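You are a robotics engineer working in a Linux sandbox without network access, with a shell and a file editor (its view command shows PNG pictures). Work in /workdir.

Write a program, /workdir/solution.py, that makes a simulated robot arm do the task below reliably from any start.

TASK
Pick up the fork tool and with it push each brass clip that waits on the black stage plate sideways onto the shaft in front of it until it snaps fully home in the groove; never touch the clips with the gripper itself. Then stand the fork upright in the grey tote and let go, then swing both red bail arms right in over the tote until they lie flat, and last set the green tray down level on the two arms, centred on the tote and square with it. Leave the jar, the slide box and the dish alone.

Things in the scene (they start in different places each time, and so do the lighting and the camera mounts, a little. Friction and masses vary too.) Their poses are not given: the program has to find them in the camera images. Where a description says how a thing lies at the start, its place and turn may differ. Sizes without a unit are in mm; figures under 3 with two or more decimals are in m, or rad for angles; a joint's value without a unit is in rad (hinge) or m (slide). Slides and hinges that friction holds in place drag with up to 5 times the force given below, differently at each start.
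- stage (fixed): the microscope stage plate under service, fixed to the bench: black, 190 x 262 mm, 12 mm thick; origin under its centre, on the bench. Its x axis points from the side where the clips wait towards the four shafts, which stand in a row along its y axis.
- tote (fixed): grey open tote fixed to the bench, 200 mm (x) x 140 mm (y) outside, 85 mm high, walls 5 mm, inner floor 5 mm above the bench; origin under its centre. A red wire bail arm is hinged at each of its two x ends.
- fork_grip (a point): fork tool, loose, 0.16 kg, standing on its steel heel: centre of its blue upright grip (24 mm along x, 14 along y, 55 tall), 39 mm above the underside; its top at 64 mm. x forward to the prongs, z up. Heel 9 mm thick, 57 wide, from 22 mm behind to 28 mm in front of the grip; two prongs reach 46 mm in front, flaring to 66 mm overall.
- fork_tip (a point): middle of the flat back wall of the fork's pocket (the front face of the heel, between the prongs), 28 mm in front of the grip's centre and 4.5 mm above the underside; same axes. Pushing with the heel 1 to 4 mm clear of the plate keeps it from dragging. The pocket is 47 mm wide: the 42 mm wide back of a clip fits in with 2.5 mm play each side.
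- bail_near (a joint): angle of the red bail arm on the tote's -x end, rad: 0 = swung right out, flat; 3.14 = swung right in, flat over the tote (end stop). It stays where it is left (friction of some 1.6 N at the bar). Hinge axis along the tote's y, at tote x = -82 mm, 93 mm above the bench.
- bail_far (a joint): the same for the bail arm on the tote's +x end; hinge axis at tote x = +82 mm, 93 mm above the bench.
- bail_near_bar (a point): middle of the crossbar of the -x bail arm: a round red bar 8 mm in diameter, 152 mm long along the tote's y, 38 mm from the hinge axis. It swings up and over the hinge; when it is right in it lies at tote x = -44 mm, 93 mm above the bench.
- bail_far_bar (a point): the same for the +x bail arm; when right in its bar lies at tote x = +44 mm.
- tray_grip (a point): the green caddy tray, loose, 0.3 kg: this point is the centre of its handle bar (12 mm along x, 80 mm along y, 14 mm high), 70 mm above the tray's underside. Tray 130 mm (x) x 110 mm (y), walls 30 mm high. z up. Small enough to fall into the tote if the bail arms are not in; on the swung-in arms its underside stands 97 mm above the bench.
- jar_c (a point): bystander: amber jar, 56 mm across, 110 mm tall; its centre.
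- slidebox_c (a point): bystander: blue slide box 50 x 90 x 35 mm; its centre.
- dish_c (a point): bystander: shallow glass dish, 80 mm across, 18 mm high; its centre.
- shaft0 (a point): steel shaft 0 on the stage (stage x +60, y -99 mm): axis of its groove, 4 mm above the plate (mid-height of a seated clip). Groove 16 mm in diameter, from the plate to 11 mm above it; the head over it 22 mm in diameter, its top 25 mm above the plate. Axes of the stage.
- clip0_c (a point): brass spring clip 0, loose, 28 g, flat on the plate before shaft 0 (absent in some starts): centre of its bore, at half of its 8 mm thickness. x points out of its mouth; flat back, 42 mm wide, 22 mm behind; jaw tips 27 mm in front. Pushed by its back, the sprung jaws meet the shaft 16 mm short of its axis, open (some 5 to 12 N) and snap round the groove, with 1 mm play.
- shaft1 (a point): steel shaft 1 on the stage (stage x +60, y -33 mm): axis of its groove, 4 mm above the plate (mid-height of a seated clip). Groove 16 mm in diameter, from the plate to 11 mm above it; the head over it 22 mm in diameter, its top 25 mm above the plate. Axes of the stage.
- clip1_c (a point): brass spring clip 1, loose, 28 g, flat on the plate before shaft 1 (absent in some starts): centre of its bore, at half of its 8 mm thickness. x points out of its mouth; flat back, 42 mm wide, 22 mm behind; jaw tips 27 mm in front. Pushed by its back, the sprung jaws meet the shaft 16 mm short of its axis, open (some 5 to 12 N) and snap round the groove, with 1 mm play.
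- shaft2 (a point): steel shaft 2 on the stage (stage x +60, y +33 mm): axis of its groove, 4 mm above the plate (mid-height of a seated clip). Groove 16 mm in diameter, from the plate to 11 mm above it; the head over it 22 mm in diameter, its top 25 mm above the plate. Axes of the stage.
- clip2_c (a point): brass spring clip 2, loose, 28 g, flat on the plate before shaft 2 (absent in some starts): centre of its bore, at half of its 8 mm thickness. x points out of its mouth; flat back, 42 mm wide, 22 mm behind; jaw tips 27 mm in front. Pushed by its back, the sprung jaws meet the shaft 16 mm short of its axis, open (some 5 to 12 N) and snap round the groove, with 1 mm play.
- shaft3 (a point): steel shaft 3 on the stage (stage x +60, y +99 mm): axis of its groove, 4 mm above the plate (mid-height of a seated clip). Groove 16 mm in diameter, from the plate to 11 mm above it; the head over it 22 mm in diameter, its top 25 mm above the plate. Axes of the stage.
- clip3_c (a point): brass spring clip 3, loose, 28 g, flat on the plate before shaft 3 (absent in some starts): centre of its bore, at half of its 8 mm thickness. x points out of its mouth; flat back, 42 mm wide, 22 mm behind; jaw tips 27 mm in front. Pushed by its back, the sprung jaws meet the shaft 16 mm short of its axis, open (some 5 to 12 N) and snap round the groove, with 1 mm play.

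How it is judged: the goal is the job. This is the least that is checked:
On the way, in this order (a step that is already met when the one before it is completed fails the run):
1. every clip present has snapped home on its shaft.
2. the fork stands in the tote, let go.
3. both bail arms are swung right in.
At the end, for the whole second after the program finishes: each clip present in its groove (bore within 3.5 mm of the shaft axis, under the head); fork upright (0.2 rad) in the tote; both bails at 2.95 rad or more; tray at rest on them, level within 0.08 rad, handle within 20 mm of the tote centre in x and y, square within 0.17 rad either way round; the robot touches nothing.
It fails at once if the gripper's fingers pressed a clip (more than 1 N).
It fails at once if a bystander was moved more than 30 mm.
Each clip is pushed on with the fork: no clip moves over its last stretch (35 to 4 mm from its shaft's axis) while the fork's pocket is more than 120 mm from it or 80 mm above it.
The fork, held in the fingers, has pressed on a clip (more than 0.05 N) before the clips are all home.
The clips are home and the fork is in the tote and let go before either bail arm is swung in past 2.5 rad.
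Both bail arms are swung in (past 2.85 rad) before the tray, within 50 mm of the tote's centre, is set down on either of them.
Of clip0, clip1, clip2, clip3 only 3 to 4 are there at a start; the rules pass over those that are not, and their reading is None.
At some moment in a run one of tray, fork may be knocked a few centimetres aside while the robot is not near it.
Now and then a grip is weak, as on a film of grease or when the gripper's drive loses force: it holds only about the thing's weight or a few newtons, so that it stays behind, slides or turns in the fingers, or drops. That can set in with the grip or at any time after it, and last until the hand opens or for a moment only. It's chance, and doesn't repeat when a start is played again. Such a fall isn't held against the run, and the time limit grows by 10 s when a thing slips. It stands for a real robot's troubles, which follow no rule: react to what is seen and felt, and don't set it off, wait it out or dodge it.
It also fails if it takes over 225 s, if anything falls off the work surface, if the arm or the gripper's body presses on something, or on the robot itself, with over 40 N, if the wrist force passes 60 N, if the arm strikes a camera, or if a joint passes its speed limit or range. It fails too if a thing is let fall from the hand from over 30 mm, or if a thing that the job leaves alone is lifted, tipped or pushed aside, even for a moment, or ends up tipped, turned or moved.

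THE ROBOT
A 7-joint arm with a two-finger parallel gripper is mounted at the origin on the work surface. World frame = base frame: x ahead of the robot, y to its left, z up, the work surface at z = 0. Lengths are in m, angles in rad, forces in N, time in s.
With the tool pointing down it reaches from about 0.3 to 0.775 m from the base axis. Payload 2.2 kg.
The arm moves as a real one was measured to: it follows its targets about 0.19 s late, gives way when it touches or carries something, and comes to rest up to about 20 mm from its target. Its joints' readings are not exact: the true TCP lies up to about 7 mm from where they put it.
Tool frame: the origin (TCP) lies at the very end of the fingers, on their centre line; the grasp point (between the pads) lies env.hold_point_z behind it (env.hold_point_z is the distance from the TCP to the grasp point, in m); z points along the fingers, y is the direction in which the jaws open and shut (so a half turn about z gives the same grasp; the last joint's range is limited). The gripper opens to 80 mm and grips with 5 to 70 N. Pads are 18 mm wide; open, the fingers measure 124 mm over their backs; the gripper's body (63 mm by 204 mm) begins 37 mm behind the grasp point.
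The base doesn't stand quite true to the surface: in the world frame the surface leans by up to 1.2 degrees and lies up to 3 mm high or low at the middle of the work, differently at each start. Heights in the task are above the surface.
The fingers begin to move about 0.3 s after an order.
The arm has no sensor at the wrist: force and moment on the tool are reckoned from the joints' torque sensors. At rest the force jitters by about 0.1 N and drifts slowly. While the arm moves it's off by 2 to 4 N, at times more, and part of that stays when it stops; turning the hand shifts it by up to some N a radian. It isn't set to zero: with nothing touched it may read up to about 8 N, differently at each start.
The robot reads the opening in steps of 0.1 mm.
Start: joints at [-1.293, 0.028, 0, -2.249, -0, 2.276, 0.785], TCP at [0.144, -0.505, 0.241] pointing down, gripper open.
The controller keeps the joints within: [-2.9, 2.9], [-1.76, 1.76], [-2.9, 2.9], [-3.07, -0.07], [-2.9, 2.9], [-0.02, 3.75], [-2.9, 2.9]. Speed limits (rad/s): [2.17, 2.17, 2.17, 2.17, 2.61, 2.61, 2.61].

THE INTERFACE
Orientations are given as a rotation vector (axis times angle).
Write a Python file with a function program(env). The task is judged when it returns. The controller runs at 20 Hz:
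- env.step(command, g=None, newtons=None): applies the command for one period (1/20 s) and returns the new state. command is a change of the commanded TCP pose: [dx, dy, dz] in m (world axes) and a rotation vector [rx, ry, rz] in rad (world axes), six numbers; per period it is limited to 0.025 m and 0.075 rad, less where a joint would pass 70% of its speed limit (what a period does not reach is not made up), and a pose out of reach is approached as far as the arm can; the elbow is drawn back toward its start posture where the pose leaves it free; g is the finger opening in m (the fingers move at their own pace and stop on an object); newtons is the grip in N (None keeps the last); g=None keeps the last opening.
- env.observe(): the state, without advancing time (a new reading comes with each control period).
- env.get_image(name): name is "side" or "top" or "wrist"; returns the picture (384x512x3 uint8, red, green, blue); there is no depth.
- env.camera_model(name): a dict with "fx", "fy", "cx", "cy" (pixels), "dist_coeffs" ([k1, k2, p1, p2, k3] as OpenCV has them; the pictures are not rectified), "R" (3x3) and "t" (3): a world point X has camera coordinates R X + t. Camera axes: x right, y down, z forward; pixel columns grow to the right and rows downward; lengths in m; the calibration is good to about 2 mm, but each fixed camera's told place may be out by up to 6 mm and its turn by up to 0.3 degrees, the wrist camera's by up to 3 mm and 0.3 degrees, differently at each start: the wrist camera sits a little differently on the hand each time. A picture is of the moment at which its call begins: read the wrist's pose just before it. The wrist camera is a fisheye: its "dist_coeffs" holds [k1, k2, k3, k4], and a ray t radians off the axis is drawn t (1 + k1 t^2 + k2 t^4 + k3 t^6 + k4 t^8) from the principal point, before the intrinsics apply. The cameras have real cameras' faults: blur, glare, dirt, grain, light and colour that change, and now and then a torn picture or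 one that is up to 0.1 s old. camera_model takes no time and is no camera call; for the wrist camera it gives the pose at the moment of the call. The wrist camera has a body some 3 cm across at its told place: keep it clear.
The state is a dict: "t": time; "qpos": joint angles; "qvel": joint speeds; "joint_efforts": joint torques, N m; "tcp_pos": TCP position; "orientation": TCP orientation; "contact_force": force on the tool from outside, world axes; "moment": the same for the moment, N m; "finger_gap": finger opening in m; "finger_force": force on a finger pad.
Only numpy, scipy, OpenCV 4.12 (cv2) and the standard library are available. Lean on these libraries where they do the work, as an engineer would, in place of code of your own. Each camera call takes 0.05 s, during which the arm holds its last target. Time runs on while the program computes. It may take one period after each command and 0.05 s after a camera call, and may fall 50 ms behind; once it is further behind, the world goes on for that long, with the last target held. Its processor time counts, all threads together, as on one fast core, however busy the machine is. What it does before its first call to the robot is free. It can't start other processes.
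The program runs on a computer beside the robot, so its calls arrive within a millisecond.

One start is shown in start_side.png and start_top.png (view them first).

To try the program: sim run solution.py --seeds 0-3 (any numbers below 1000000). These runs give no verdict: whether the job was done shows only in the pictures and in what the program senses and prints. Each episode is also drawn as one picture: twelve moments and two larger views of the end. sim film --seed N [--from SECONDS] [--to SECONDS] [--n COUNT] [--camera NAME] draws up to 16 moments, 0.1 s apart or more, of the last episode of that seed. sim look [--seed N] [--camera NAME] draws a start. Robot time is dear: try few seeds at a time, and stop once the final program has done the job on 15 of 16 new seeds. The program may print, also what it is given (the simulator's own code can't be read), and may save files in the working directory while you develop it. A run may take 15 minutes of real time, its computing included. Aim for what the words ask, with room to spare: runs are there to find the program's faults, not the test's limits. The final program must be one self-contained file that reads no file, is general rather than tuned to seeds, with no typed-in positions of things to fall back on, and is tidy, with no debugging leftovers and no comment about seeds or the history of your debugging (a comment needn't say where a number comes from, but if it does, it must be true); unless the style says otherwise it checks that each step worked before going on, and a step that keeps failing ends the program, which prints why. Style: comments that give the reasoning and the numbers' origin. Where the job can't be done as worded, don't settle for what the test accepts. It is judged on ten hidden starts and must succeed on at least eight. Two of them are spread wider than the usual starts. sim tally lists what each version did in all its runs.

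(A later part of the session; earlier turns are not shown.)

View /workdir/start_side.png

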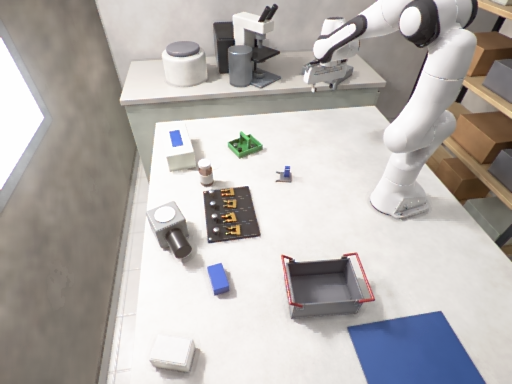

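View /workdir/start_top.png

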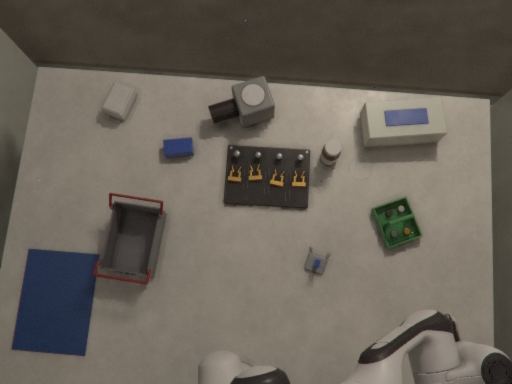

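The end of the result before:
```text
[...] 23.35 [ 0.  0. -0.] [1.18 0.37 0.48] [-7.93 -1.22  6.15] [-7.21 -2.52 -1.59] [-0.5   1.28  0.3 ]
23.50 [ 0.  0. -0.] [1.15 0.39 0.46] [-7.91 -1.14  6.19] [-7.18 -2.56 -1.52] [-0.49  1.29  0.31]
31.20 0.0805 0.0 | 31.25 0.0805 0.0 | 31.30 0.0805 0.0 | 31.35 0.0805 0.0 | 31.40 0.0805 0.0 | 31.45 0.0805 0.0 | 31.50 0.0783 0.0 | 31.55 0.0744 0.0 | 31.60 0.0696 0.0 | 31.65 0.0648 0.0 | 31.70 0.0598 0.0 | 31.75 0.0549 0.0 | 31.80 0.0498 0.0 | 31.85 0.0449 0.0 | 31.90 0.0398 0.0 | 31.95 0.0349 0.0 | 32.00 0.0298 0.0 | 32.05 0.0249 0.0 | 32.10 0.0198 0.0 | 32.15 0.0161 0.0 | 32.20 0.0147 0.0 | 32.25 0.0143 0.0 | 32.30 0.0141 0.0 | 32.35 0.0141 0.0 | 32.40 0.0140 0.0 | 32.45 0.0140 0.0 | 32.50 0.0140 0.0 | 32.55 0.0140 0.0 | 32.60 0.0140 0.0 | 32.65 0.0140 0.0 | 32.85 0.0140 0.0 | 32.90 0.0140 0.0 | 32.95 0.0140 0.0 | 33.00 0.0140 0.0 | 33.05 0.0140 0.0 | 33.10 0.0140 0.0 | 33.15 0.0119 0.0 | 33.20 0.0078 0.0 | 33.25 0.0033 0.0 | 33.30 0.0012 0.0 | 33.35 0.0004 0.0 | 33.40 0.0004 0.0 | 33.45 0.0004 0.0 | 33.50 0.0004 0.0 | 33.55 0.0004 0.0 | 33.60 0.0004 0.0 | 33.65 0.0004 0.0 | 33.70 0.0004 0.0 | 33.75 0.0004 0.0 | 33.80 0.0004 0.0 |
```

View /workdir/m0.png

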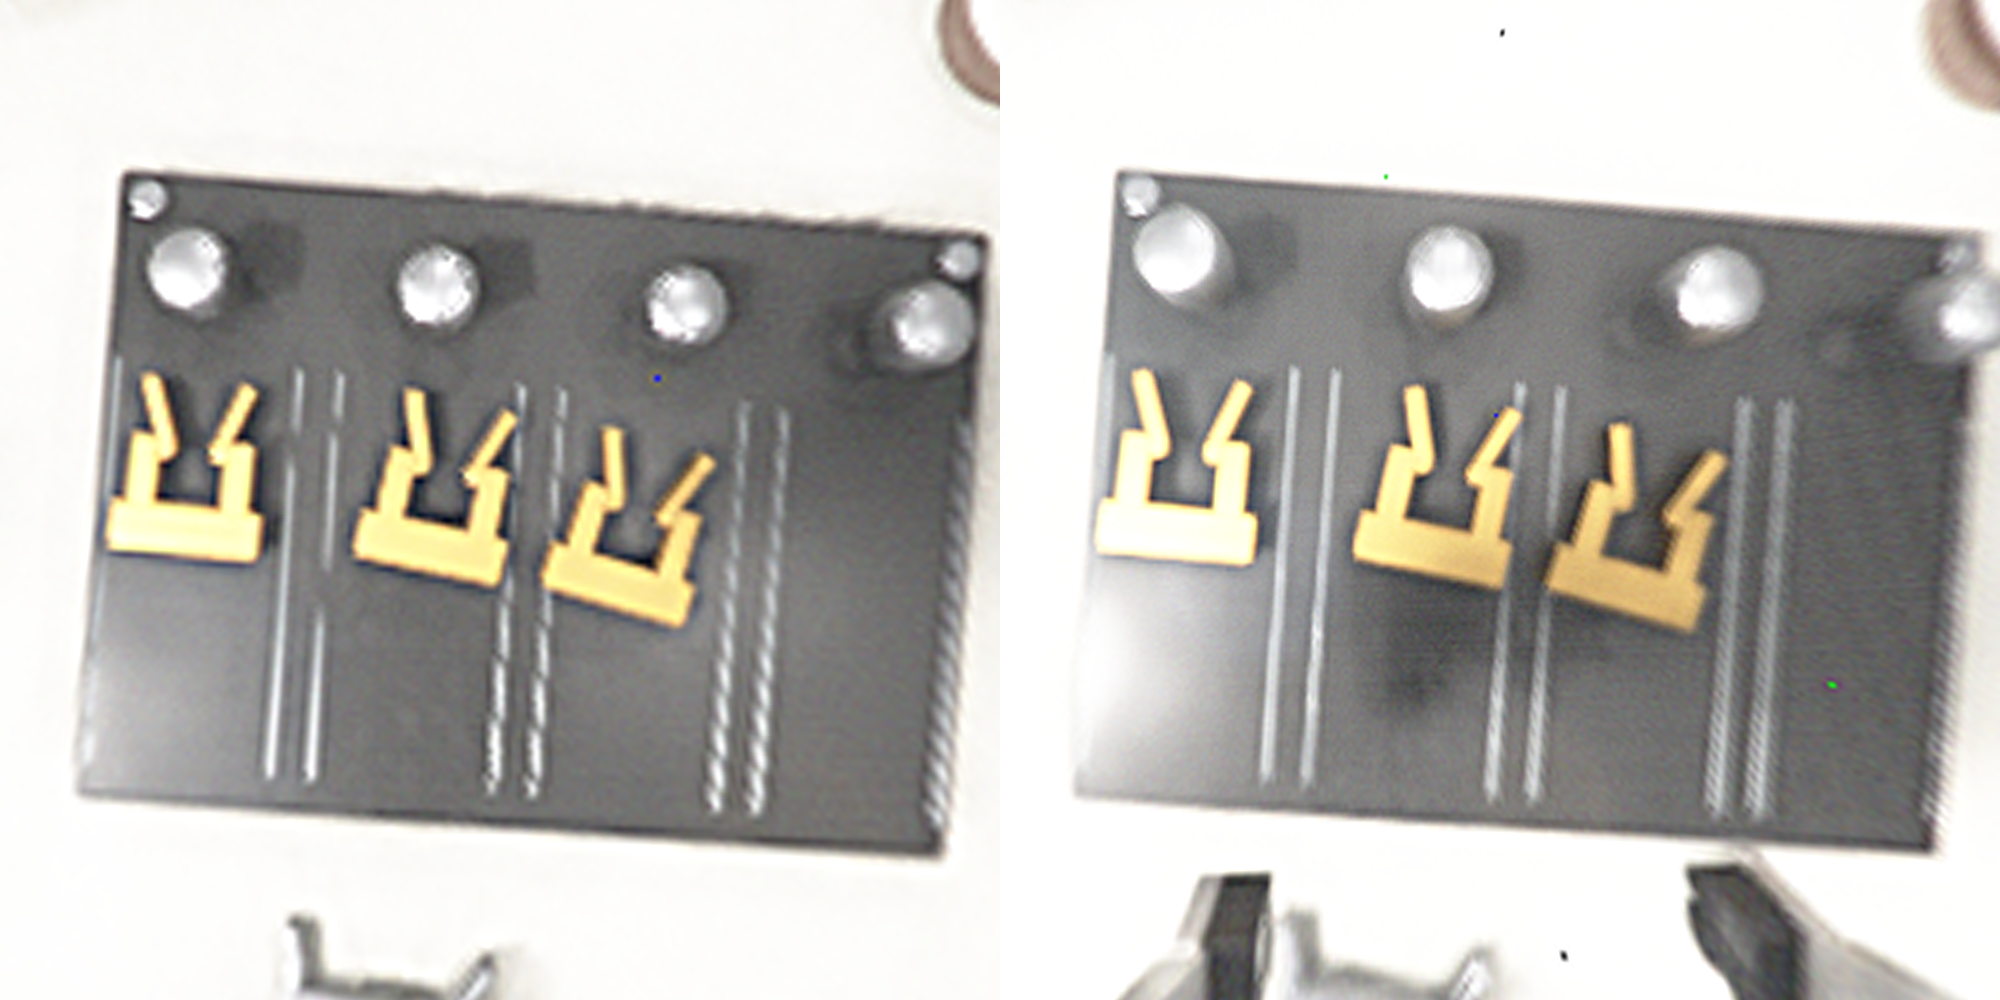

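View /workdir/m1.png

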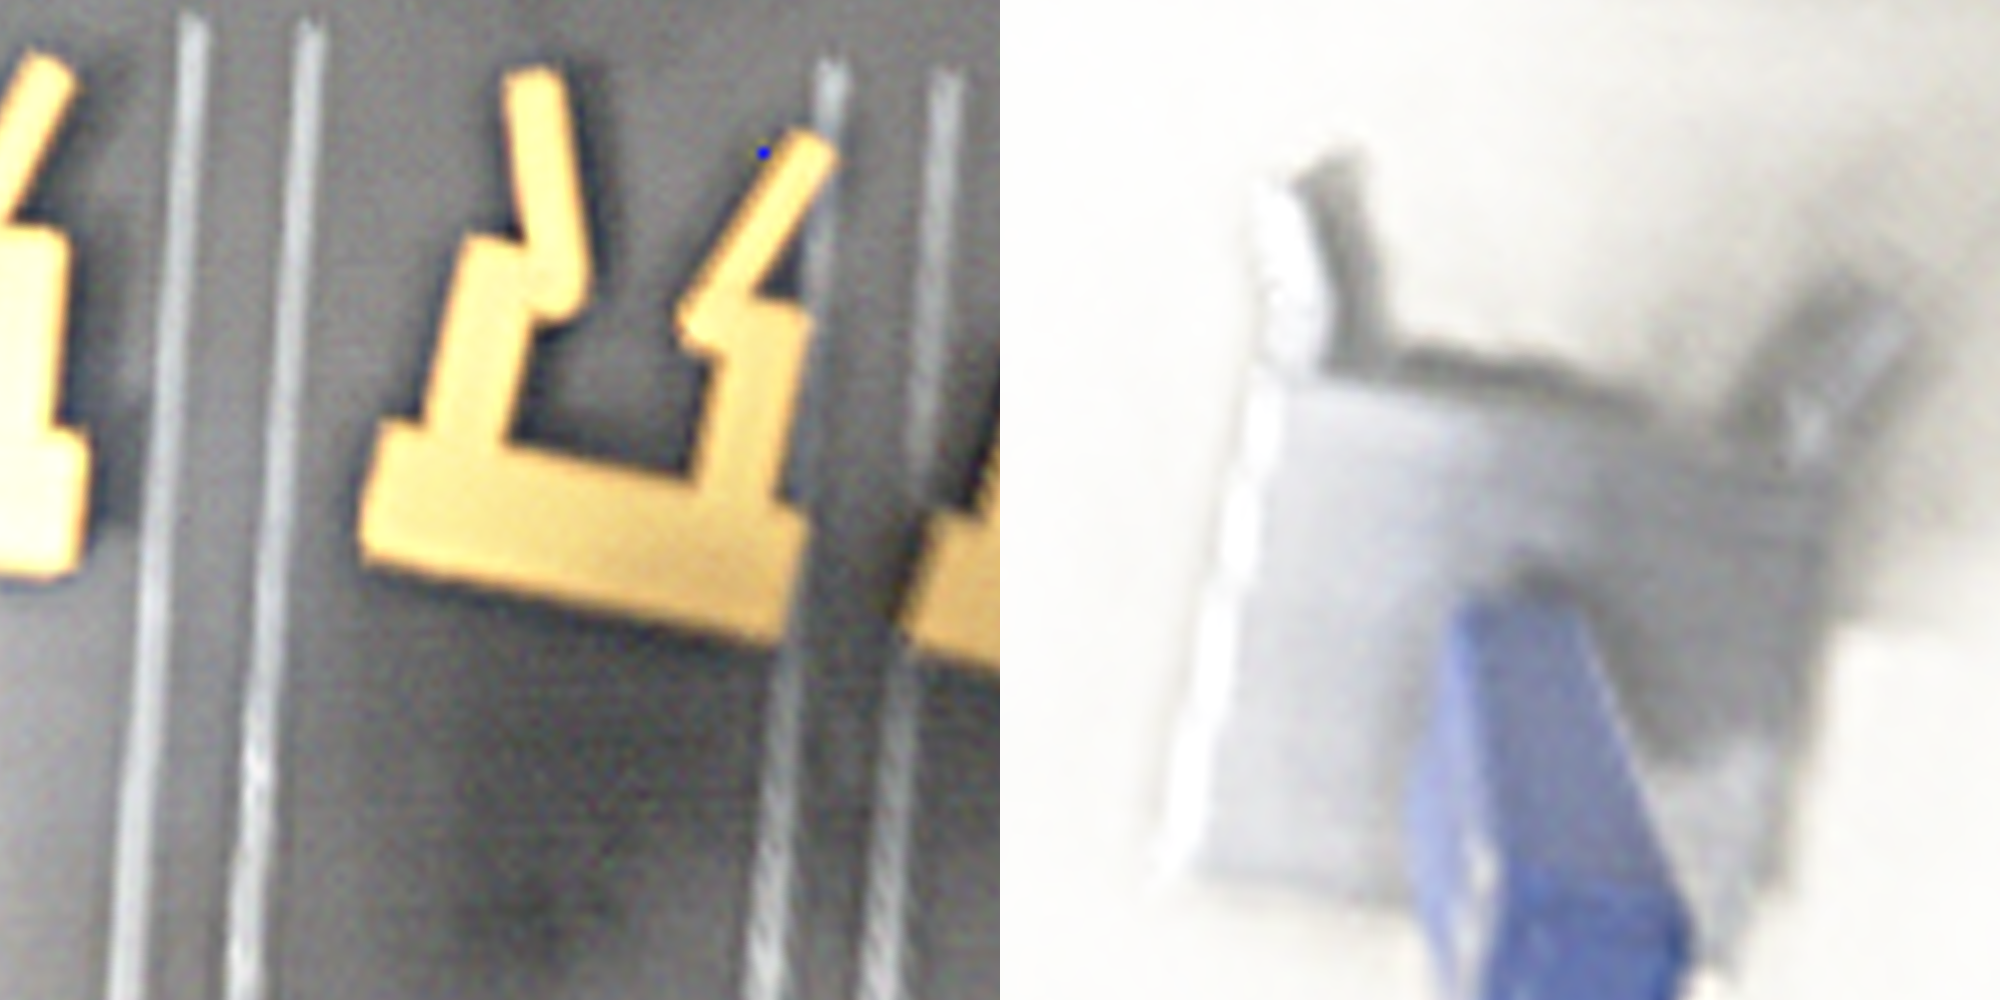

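```bash
cd /workdir; cat > probe2.py <<'E'
import numpy as np, pickle, os, time
def program(env):
    D={}
    for n in ('top','side','wrist'):
        m=env.camera_model(n); D[n]=([env.get_image(n) for i in range(2)],m)
    D['s']=env.observe()
    k=int(abs(D['top'][1]['t'][0])*1e7)
    pickle.dump(D,open(f'd/start_{k}.pkl','wb')); print(k)
E
time sim run probe2.py --seeds 0-15 | grep -A1 -E "printed" | grep -v -E "printed|--" | tr -d ' ' > d/ids.txt; cat d/ids.txt | tr '\n' ' '
cat > t3.py <<'E'
import pickle,numpy as np,cv2
from scipy.spatial.transform import Rotation as Rot
np.set_printoptions(precision=2,suppress=True,linewidth=160)
log,shots=pickle.load(open('d/p1.pkl','rb'))
DH=[(0,.333,0),(0,0,-1),(0,.316,1),(.0825,0,1),(-.0825,.384,-1),(0,0,1),(.088,0,1)]
def fk(q):
    T=np.eye(4);Z=[];P=[]
    for (a,d,al),t in zip(DH,q):
        al=al*np.pi/2;ca,sa,c,s=np.cos(al),np.sin(al),np.cos(t),np.sin(t)
        T=T@np.array([[c,-s,0,a],[s*ca,c*ca,-sa,-d*sa],[s*sa,c*sa,ca,d*ca],[0,0,0,1]]);Z.append(T[:3,2]);P.append(T[:3,3])
    p=T[:3,3]+T[:3,2]*(.107+.1122);R=T[:3,:3]@Rot.from_euler('z',-np.pi/4).as_matrix()
    Z=np.array(Z);return p,R,np.vstack([np.cross(Z,p-np.array(P)).T,Z.T])
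if __name__=='__main__':
  for l in log[::100]:
    p,R,J=fk(l['qpos']);print((p-l['tcp_pos'])*1e3,(Rot.from_matrix(R)*Rot.from_rotvec(l['orientation']).inv()).as_rotvec()*1e3,l['qpos'])
  for l in log[::6]:
    p,R,J=fk(l['qpos']);e=np.r_[l['cp']-l['tcp_pos'],(Rot.from_rotvec(l['cR'])*Rot.from_rotvec(l['orientation']).inv()).as_rotvec()]
    print('%.2f'%l['t'],np.linalg.pinv(J)@e*1e3,l['qvel']*1e3)
E
python3 t3.py
```

```text
390536 144357 53796 377160 719056 3578 662948 769386 169733 203096 671794 541645 123579 317662 587421 420390 [-0. -0.  0.] [ 0. -0.  0.] [-1.29  0.03  0.   -2.25  0.    2.28  0.79]
[-0. -0. -0.] [ 0. -0.  0.] [-0.76  0.21  0.13 -2.4  -0.04  2.59  0.37]
[ 0. -0.  0.] [ 0. -0.  0.] [-0.24  0.46  0.07 -2.17 -0.05  2.62  0.64]
[ 0. -0. -0.] [-0.  0.  0.] [-0.18  0.5   0.02 -2.13 -0.03  2.64  0.64]
[-0. -0. -0.] [-0.  0.  0.] [-0.16  0.48  0.   -2.13 -0.02  2.64  0.64]
[ 0. -0.  0.] [-0.  0.  0.] [-0.01 -0.13  0.08 -2.51  0.    2.39  0.83]
[ 0. -0. -0.] [-0. -0.  0.] [ 0.31  0.42  0.03 -2.   -0.01  2.44  1.14]
0.05 [ 0.25 -0.02  0.27 -0.29 -0.04  0.2  -0.71] [-0.22  0.79  0.    0.92 -0.76  0.82  0.03]
0.35 [ 11.21  -0.12  12.14 -13.45  -0.72  14.09 -31.97] [  9.38   5.76  53.65  -7.9   -0.47  -0.85 -79.97]
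0.65 [ 21.24   1.93  23.19 -27.13  -2.65  39.09 -61.77] [ 114.13   19.19  101.45  -72.28    0.45   85.88 -242.32]
0.95 [ 26.31  10.8   29.46 -23.07  -7.24  43.95 -79.51] [ 164.7    58.05  134.88  -74.92   -0.28  138.43 -354.02]
1.25 [ 27.13  23.46  31.06  -9.59 -17.92  42.24 -80.57] [ 193.02  110.57  139.86  -25.16   -3.74  139.57 -395.39]
1.55 [ 23.03  33.05  26.52   7.76 -25.41  33.27 -69.17] [ 188.48  135.23  110.61    0.53  -51.45  134.72 -348.84]
1.85 [ 15.96  37.61  16.88  28.55 -26.52  16.79 -48.29] [ 157.06  116.37   55.07   31.86  -50.65   80.18 -259.47]
2.15 [  7.15  25.17   4.71  24.32 -21.04   9.62 -21.54] [  95.54   83.81    0.49   56.51  -16.96   21.13 -134.7 ]
2.45 [  1.98  12.29  -2.88  15.12 -17.77   7.37  -4.65] [ 19.69   6.77 -17.34   8.82  -0.66   0.88 -21.85]
2.75 [  2.11  11.68  -1.63  13.97 -13.46   7.56  -3.41] [ 52.78   0.12 -54.3    1.18  -0.22  -0.17  -5.37]
3.20 [  7.02  44.3   -0.67  21.02 -16.82  32.76   6.72] [ 25.99  12.31 -22.24  -0.29  -0.44  28.11   0.35]
3.50 [ 19.91  87.75  -9.21  45.56 -34.46  42.37  38.9 ] [137.81 397.22 -60.7   84.59 -11.44 293.46  -0.01]
3.80 [ 13.79   4.03 -12.58  16.7  -22.32   1.02  31.25] [ 29.72  68.65 -38.3   68.95   0.16   1.21   0.09]
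4.10 [ 12.65   1.56  -9.77   8.59 -17.92   1.11  28.17] [ 34.7    0.36 -33.73   4.79  -0.29   0.08  -0.1 ]
4.55 [ 16.76 -11.88  -4.17 -10.23 -13.51   6.7   32.74] [ 25.17  -0.33 -12.2   -0.63   0.15   0.89   0.94]
4.85 [ 34.85 -72.27   7.89 -90.63 -10.45  31.59  59.69] [ 171.53  -74.82    0.14 -142.82   -0.18   29.84  117.57]
5.15 [  45.36 -109.67   22.39 -129.63   -4.13   38.75   73.92] [ 256.07 -299.79  101.44 -384.66   -0.38   74.64  266.2 ]
5.45 [  48.12 -107.25   37.29 -118.12    9.72   31.62   79.59] [ 316.87 -351.41  175.06 -393.14   -0.08   35.23  370.85]
5.75 [ 45.81 -84.89  43.37 -81.76  22.23  18.8   74.78] [ 348.89 -284.26  193.08 -266.56   86.87   -1.49  358.45]
6.05 [ 34.45 -55.15  34.28 -43.34  21.72   2.43  59.98] [ 307.12 -164.78  126.04 -126.75   66.25   -0.15  291.56]
6.35 [ 14.57 -33.06  14.67 -21.29  15.9   -6.85  34.26] [196.46 -57.26   0.6  -35.57  16.04  -0.43 141.06]
6.65 [  2.67 -25.84   2.44 -16.22  13.25  -7.34  18.51] [ 58.09   0.16 -65.69  -2.72  -0.38   0.34  -0.29]
6.95 [  4.31 -25.54   4.33 -16.02  10.48  -7.23  20.44] [ 83.87   0.04 -86.27   0.39  -0.3    0.18  -0.19]
7.40 [  1.69  32.31   4.6   -4.89 -15.37  38.15  40.71] [ 29.33  -0.56 -29.84  -9.48  -0.04  -0.17   6.4 ]
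7.70 [  4.68 135.86  -7.19  42.37 -59.19  80.26  65.06] [ 105.89  575.62 -128.55   21.53 -269.93  538.31  232.6 ]
8.00 [ 14.13   4.93  -9.12  15.74 -23.9    1.97  38.4 ] [ 50.28 137.22 -60.06 101.76  -0.07   0.63   0.45]
8.30 [ 11.89  -1.64  -7.32   5.2  -17.52   2.11  33.79] [ 55.75  -0.96 -47.97   3.13  -0.2   -0.39  -0.21]
8.75 [  2.39  10.84  -5.33  60.18 -10.8  -42.8    4.91] [ 20.56   0.2  -28.69  61.04  -0.01  -0.02   0.15]
9.05 [ -14.1    68.37   -2.99  181.92   -5.31 -131.19  -58.35] [  -0.51  129.44  -71.03  693.86    0.78 -533.5  -246.38]
9.35 [ -5.14  61.06   0.72 105.02  -1.54 -68.12 -30.62] [  -0.19  271.16  -46.81  625.47   -0.36 -343.22 -176.95]
9.65 [ -0.35  10.6    2.32  25.16   0.16 -36.15 -10.09] [ -0.06  62.09  -2.37  30.38   0.66  -0.32 -12.13]
9.95 [ -0.75   6.27   3.16  23.5    2.37 -36.09  -9.83] [ 29.12   0.26 -28.83   3.18   0.67   0.66  -2.56]
10.40 [11.35 66.43  2.59 11.85 -6.44 37.26 11.33] [ 36.65  55.81 -18.71   1.04  -0.23  -0.4   -0.06]
10.70 [ 18.74  66.83  -8.86  16.01 -11.56  50.47  34.21] [135.77 516.99 -47.22  -0.71  -0.04 454.34  25.96]
11.00 [11.06 -6.5  -8.26 12.44 -2.71 -4.69 25.59] [ -1.16  -8.04 -16.24  35.13   0.46   2.7    0.35]
11.30 [10.95 -6.22 -5.96  3.74 -1.1  -4.69 24.51] [ 18.29   0.58 -16.03   1.01  -0.07   1.09   0.77]
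11.75 [ 9.34 -1.37 -4.23 12.22  1.81 -8.91 23.13] [ 13.79   0.02 -12.85  11.85   0.29  -0.52  -0.01]
12.05 [  8.51   4.64  -3.17  18.58   3.29 -14.    21.93] [ 18.97   0.31 -14.37  17.86  10.3    1.35  -0.32]
12.35 [  8.    10.62  -2.94  24.63   3.33 -19.12  20.47] [ 16.46  -0.53 -12.28  16.1   10.24  -0.15   0.03]
12.65 [  7.73  15.9   -2.59  30.34   3.36 -24.24  19.25] [ 14.46  10.55 -11.07  24.44   9.41  -0.07  -0.41]
12.95 [  7.39  16.2   -2.38  32.4    3.38 -29.37  18.2 ] [13.1  23.85 -9.97 34.92  7.63 -1.08 -0.61]
13.25 [  6.49  11.23  -2.11  25.87   3.52 -30.3   16.79] [10.28 10.93 -9.2  12.16  7.15 -0.13  0.06]
13.55 [  5.74   9.31  -1.73  23.     3.57 -29.43  15.3 ] [ 7.73  0.15 -7.47  0.09  5.57  0.08 -0.29]
13.85 [  4.61   3.19  -1.23  11.75   3.64 -24.18  13.4 ] [ 4.79  0.05 -6.75  0.56  5.41 -0.63  0.06]
14.15 [  3.75  -2.92  -0.67   0.43   3.64 -18.97  11.67] [ 3.84  1.07 -5.98  0.34  4.78 -1.39  0.17]
14.45 [  2.98  -9.02  -0.15  -9.68   3.57 -13.76   9.99] [  2.8   -0.34  -4.89 -13.39   3.5    0.47   0.19]
14.75 [  2.25 -15.06   0.39 -15.92   3.66  -8.48   8.52] [  2.02  -0.09  -4.09 -16.46   3.41  -0.33  -0.57]
15.05 [  1.76 -20.03   0.82 -20.41   3.59  -4.1    7.25] [  1.56  -0.51  -4.1  -16.6    2.04   0.21   0.08]
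15.35 [  1.79 -20.03   1.17 -18.15   3.55  -4.14   6.69] [ 3.36  0.07 -3.61 -0.03  3.44 -0.96  0.05]
15.65 [  3.76 -20.55   1.51 -19.03   3.29  -3.66   8.86] [ 5.99 -0.74 -1.92 -0.87  2.42 -0.68  0.52]
15.95 [  5.72 -21.55   0.51 -20.28   3.17  -2.86  13.19] [20.81 -0.36 -1.03 -3.29  6.19  0.47 -0.01]
16.25 [  7.01 -22.4   -0.78 -21.24   3.29  -2.04  17.24] [17.47  0.27 -1.69 -1.63  4.59 -0.58 -0.07]
16.55 [  8.64 -23.35  -1.85 -22.16   3.39  -1.24  21.47] [17.76  0.02 -0.72 -2.27  4.42  0.35 -0.08]
16.85 [ 10.15 -24.19  -3.07 -23.03   3.47  -0.51  25.7 ] [17.5  -1.27 -1.09 -2.83  4.87  1.03 -0.1 ]
17.15 [  9.44 -24.62  -4.35 -23.14   3.85  -0.17  26.99] [14.37 -0.22 -1.5  -0.93  3.51  0.27  2.01]
17.45 [  8.82 -24.6   -4.38 -22.97   4.08  -0.15  26.39] [ 0.71  0.01 -2.09 -0.06  0.96  0.65  0.36]
17.75 [  5.49 -23.86  -4.07 -21.72   4.54  -0.7   21.45] [  0.34  -0.17 -10.38  -0.68   1.58   0.27   0.44]
18.05 [  2.15 -23.08  -1.93 -20.13   5.87  -1.49  15.04] [  0.01  -0.09 -13.08  -0.39   0.96  -0.08   0.67]
18.35 [ -1.25 -22.2   -0.02 -18.48   7.11  -2.26   8.74] [ -0.26   0.17 -12.19   0.33   0.61  -0.15   0.56]
18.65 [ -4.67 -21.28   1.98 -16.76   8.4   -2.95   2.34] [  0.16   0.38 -11.68   0.88   0.75   0.84   0.42]
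18.95 [ -8.1  -20.4    3.98 -15.1    9.79  -3.79  -3.9 ] [ -0.71  -0.07 -12.51  -0.66   1.02  -0.59   0.1 ]
19.25 [ -7.96 -20.25   5.83 -14.76  10.48  -3.94  -5.42] [ 0.02 -0.39 -2.15 -0.19  0.14 -0.54  0.53]
19.55 [ -7.94 -21.41   5.78 -15.03  10.4   -4.88  -5.42] [-0.05  0.14  0.19  0.22  0.81  0.98 -0.81]
19.85 [ -8.   -27.16   5.93 -16.4   10.56 -10.42  -5.59] [ -0.67 -13.55  -0.42  -0.92   0.1   -0.23  -0.38]
20.15 [ -8.   -28.83   6.02 -17.57  10.77 -16.15  -5.73] [ -0.31 -17.3    0.49   0.6    0.7   -0.56   0.31]
20.45 [ -8.04 -30.74   6.12 -18.69  10.96 -21.91  -5.92] [ -0.46 -15.58   0.06  -0.01  -0.59   0.46   0.5 ]
20.75 [ -8.08 -32.84   6.16 -19.79  11.14 -27.66  -6.07] [ -0.13 -15.99  -0.08   0.13   0.69   0.65  -0.41]
21.05 [ -8.07 -33.33   6.2  -20.1   11.27 -31.66  -6.25] [ -0.04 -19.65   0.22  -3.44   0.1  -13.36   0.02]
21.35 [ -7.99 -29.11   6.15 -18.68  11.29 -29.45  -6.25] [ 0.34 -3.37 -0.92 -3.53 -0.21  0.62 -0.27]
21.65 [ -8.01 -25.6    6.05 -17.58  11.25 -26.63  -6.19] [ 0.58  0.19 -0.28 -2.11  0.55  0.08 -0.23]
21.95 [ -7.89 -18.78   5.9  -14.03  11.04 -20.89  -6.03] [ 0.35  0.45 -0.55 -8.93  0.62 -0.11 -0.21]
22.25 [ -7.8  -11.9    5.81 -10.17  10.88 -15.16  -5.93] [ 0.53  0.51 -0.07 -8.73  0.33 -0.2  -0.42]
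22.55 [-7.78 -5.05  5.67 -6.32 10.73 -9.44 -5.85] [-0.17 -0.35  0.04 -9.21  0.07 -0.36  0.14]
22.85 [-7.66  1.55  5.61 -2.79 10.59 -3.75 -5.72] [ 0.33  6.19 -0.44 -3.85  0.26 -0.35 -0.34]
23.15 [-7.65  0.85  5.54 -2.02 10.41 -0.92 -5.62] [ 0.08 15.1  -0.61  0.06  0.08  0.08 -0.54]
23.45 [-7.65 -0.59  5.57 -1.95 10.4  -0.87 -5.62] [0.01 0.34 0.26 0.28 0.18 0.07 0.67]
23.75 [  2.63 -59.67   7.34 -52.41   9.37  -9.73   7.03] [ 0.03 -3.47 -0.38 -6.31 -0.1  -0.17 -0.33]
24.05 [  27.2  -189.11    9.58 -150.94    8.31  -47.36   46.12] [ 102.67 -499.92   28.73 -369.49    0.24 -106.55   78.79]
24.35 [  22.28 -202.43   15.86 -143.48   13.49  -64.94   49.54] [ 138.81 -837.28   80.21 -458.4    11.24 -391.54  201.68]
24.65 [  11.97 -112.5    11.99  -69.97   19.14  -48.48   32.44] [  90.14 -610.45   56.86 -292.57   34.64 -296.52  115.92]
24.95 [  3.97 -17.9    3.67 -13.54  15.41 -19.57  19.64] [ -0.44 -90.87  -1.24 -79.07  -0.75  -0.4   -0.36]
25.25 [  3.99 -14.53   3.67  -6.2   15.51 -19.69  19.55] [ 0.01 -0.46 -0.5  -2.31 -0.13 -0.61  0.65]
25.55 [  7.31 -15.08   7.77  -6.7   16.22 -19.71  26.16] [ 1.8  -0.51  0.47 -0.15  0.36 -0.17  3.28]
25.85 [ 39.08 -18.85  47.39 -10.23  21.17 -19.99  89.51] [181.59   0.49 116.77  -0.43  34.6    0.4  286.92]
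26.15 [ 47.94   8.38  59.4   22.05  21.65 -24.15 110.43] [310.42   0.73 287.49   2.41  28.8    0.17 564.  ]
26.45 [ 28.57  45.36  37.65  58.44  11.53 -31.75  79.89] [269.75 126.35 177.72 157.     0.43   0.37 448.02]
26.75 [  2.64  20.34   4.6   33.8    4.12 -34.19  25.83] [ 93.41 102.5    0.88  90.47  -0.35   0.27  92.51]
27.05 [  1.95   8.17   3.17  24.05   3.42 -34.26  21.44] [ 55.78   1.3  -72.65   0.86   0.04   0.62   0.66]
27.35 [  2.19   8.39   3.65  23.94   1.71 -34.21  22.74] [ 68.74   0.34 -64.62   0.03   0.9   -0.14   0.06]
27.80 [  14.98  -16.01   16.88 -102.28    9.02   78.46   43.  ] [  91.66    6.1   -13.85 -182.98    0.33   14.53   78.42]
28.10 [ 14.72 -10.79  16.27 -94.6   11.83  93.75  40.33] [ 198.2    36.32    0.94 -596.76   -0.04  594.    185.46]
28.40 [ 2.4  -9.01  2.65 -7.39  9.54 17.   18.2 ] [  8.7    0.57 -10.98  -1.54   0.68   5.76   0.63]
28.70 [ 4.19 -8.88  4.65 -7.46  8.04 15.41 19.21] [ 53.98   0.04 -56.16  -0.46   0.35  -0.11  -0.57]
29.15 [-1.24  7.35  0.03 12.5   0.38 11.27 16.47] [ 18.48   0.03 -25.87   0.68   0.5    7.93  -0.34]
29.45 [-21.71 110.41 -19.75 127.77 -27.9  -20.55 -16.49] [  -0.42  189.31 -147.66  316.01  -72.69    1.16    1.12]
29.75 [-24.82 157.79 -23.53 198.75 -16.2  -70.55 -46.94] [ -63.59  552.45 -149.1   768.04  -24.6  -212.65 -188.2 ]
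30.05 [-14.48 122.62  -9.75 175.86  -7.68 -78.66 -32.52] [ -86.4   557.04  -69.26  809.11    0.73 -270.69 -154.46]
30.35 [ -2.58  38.54  -0.81  67.54  -5.24 -49.91 -13.75] [ -20.27  273.42  -20.32  380.81    0.04 -117.44  -41.98]
30.65 [ -1.02   6.76   0.31  26.58  -4.91 -38.76 -11.09] [ 0.01 -1.81 -0.11  5.77  0.07 -7.81 -0.23]
30.95 [ -0.98   6.81   0.26  25.51  -4.85 -37.76 -10.79] [ 0.29  0.08  0.5  -0.05 -0.12 -0.65 -1.42]
31.40 [ -0.95   6.78   0.18  25.48  -4.8  -37.8  -10.45] [-0.34  0.35 -0.29  0.49  0.82 -0.51 -1.39]
31.70 [ -0.68   6.8    0.31  25.45  -4.73 -37.77 -10.04] [-0.66  0.04 -1.19  0.76 -0.17  0.28 -2.25]
32.00 [ -0.42   6.78   0.51  25.52  -4.53 -37.8   -9.57] [-0.3   0.63 -2.24  0.62 -0.07 -0.22 -2.19]
32.30 [ -0.18   6.8    0.67  25.48  -4.4  -37.76  -9.22] [-0.04  0.76 -1.45  0.48 -0.05  0.26 -1.52]
32.60 [  0.06   6.79   0.83  25.42  -4.29 -37.74  -8.86] [ 0.42 -0.01 -0.53  0.72  0.41 -0.45 -2.11]
33.05 [  0.25   6.78   0.98  25.42  -4.12 -37.73  -8.54] [ 0.51 -1.33 -0.52 -0.54  0.03 -0.4  -1.29]
33.35 [  0.42   6.75   1.1   25.42  -4.02 -37.79  -8.29] [ 0.18  0.7  -0.54  0.63  0.05  0.35 -1.78]
33.65 [  0.6    6.75   1.23  25.48  -3.94 -37.76  -8.05] [-0.4  -0.49 -1.1  -0.08 -0.39  0.19 -0.42]

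real	1m13.765s
user	0m0.038s
sys	0m0.046s
```

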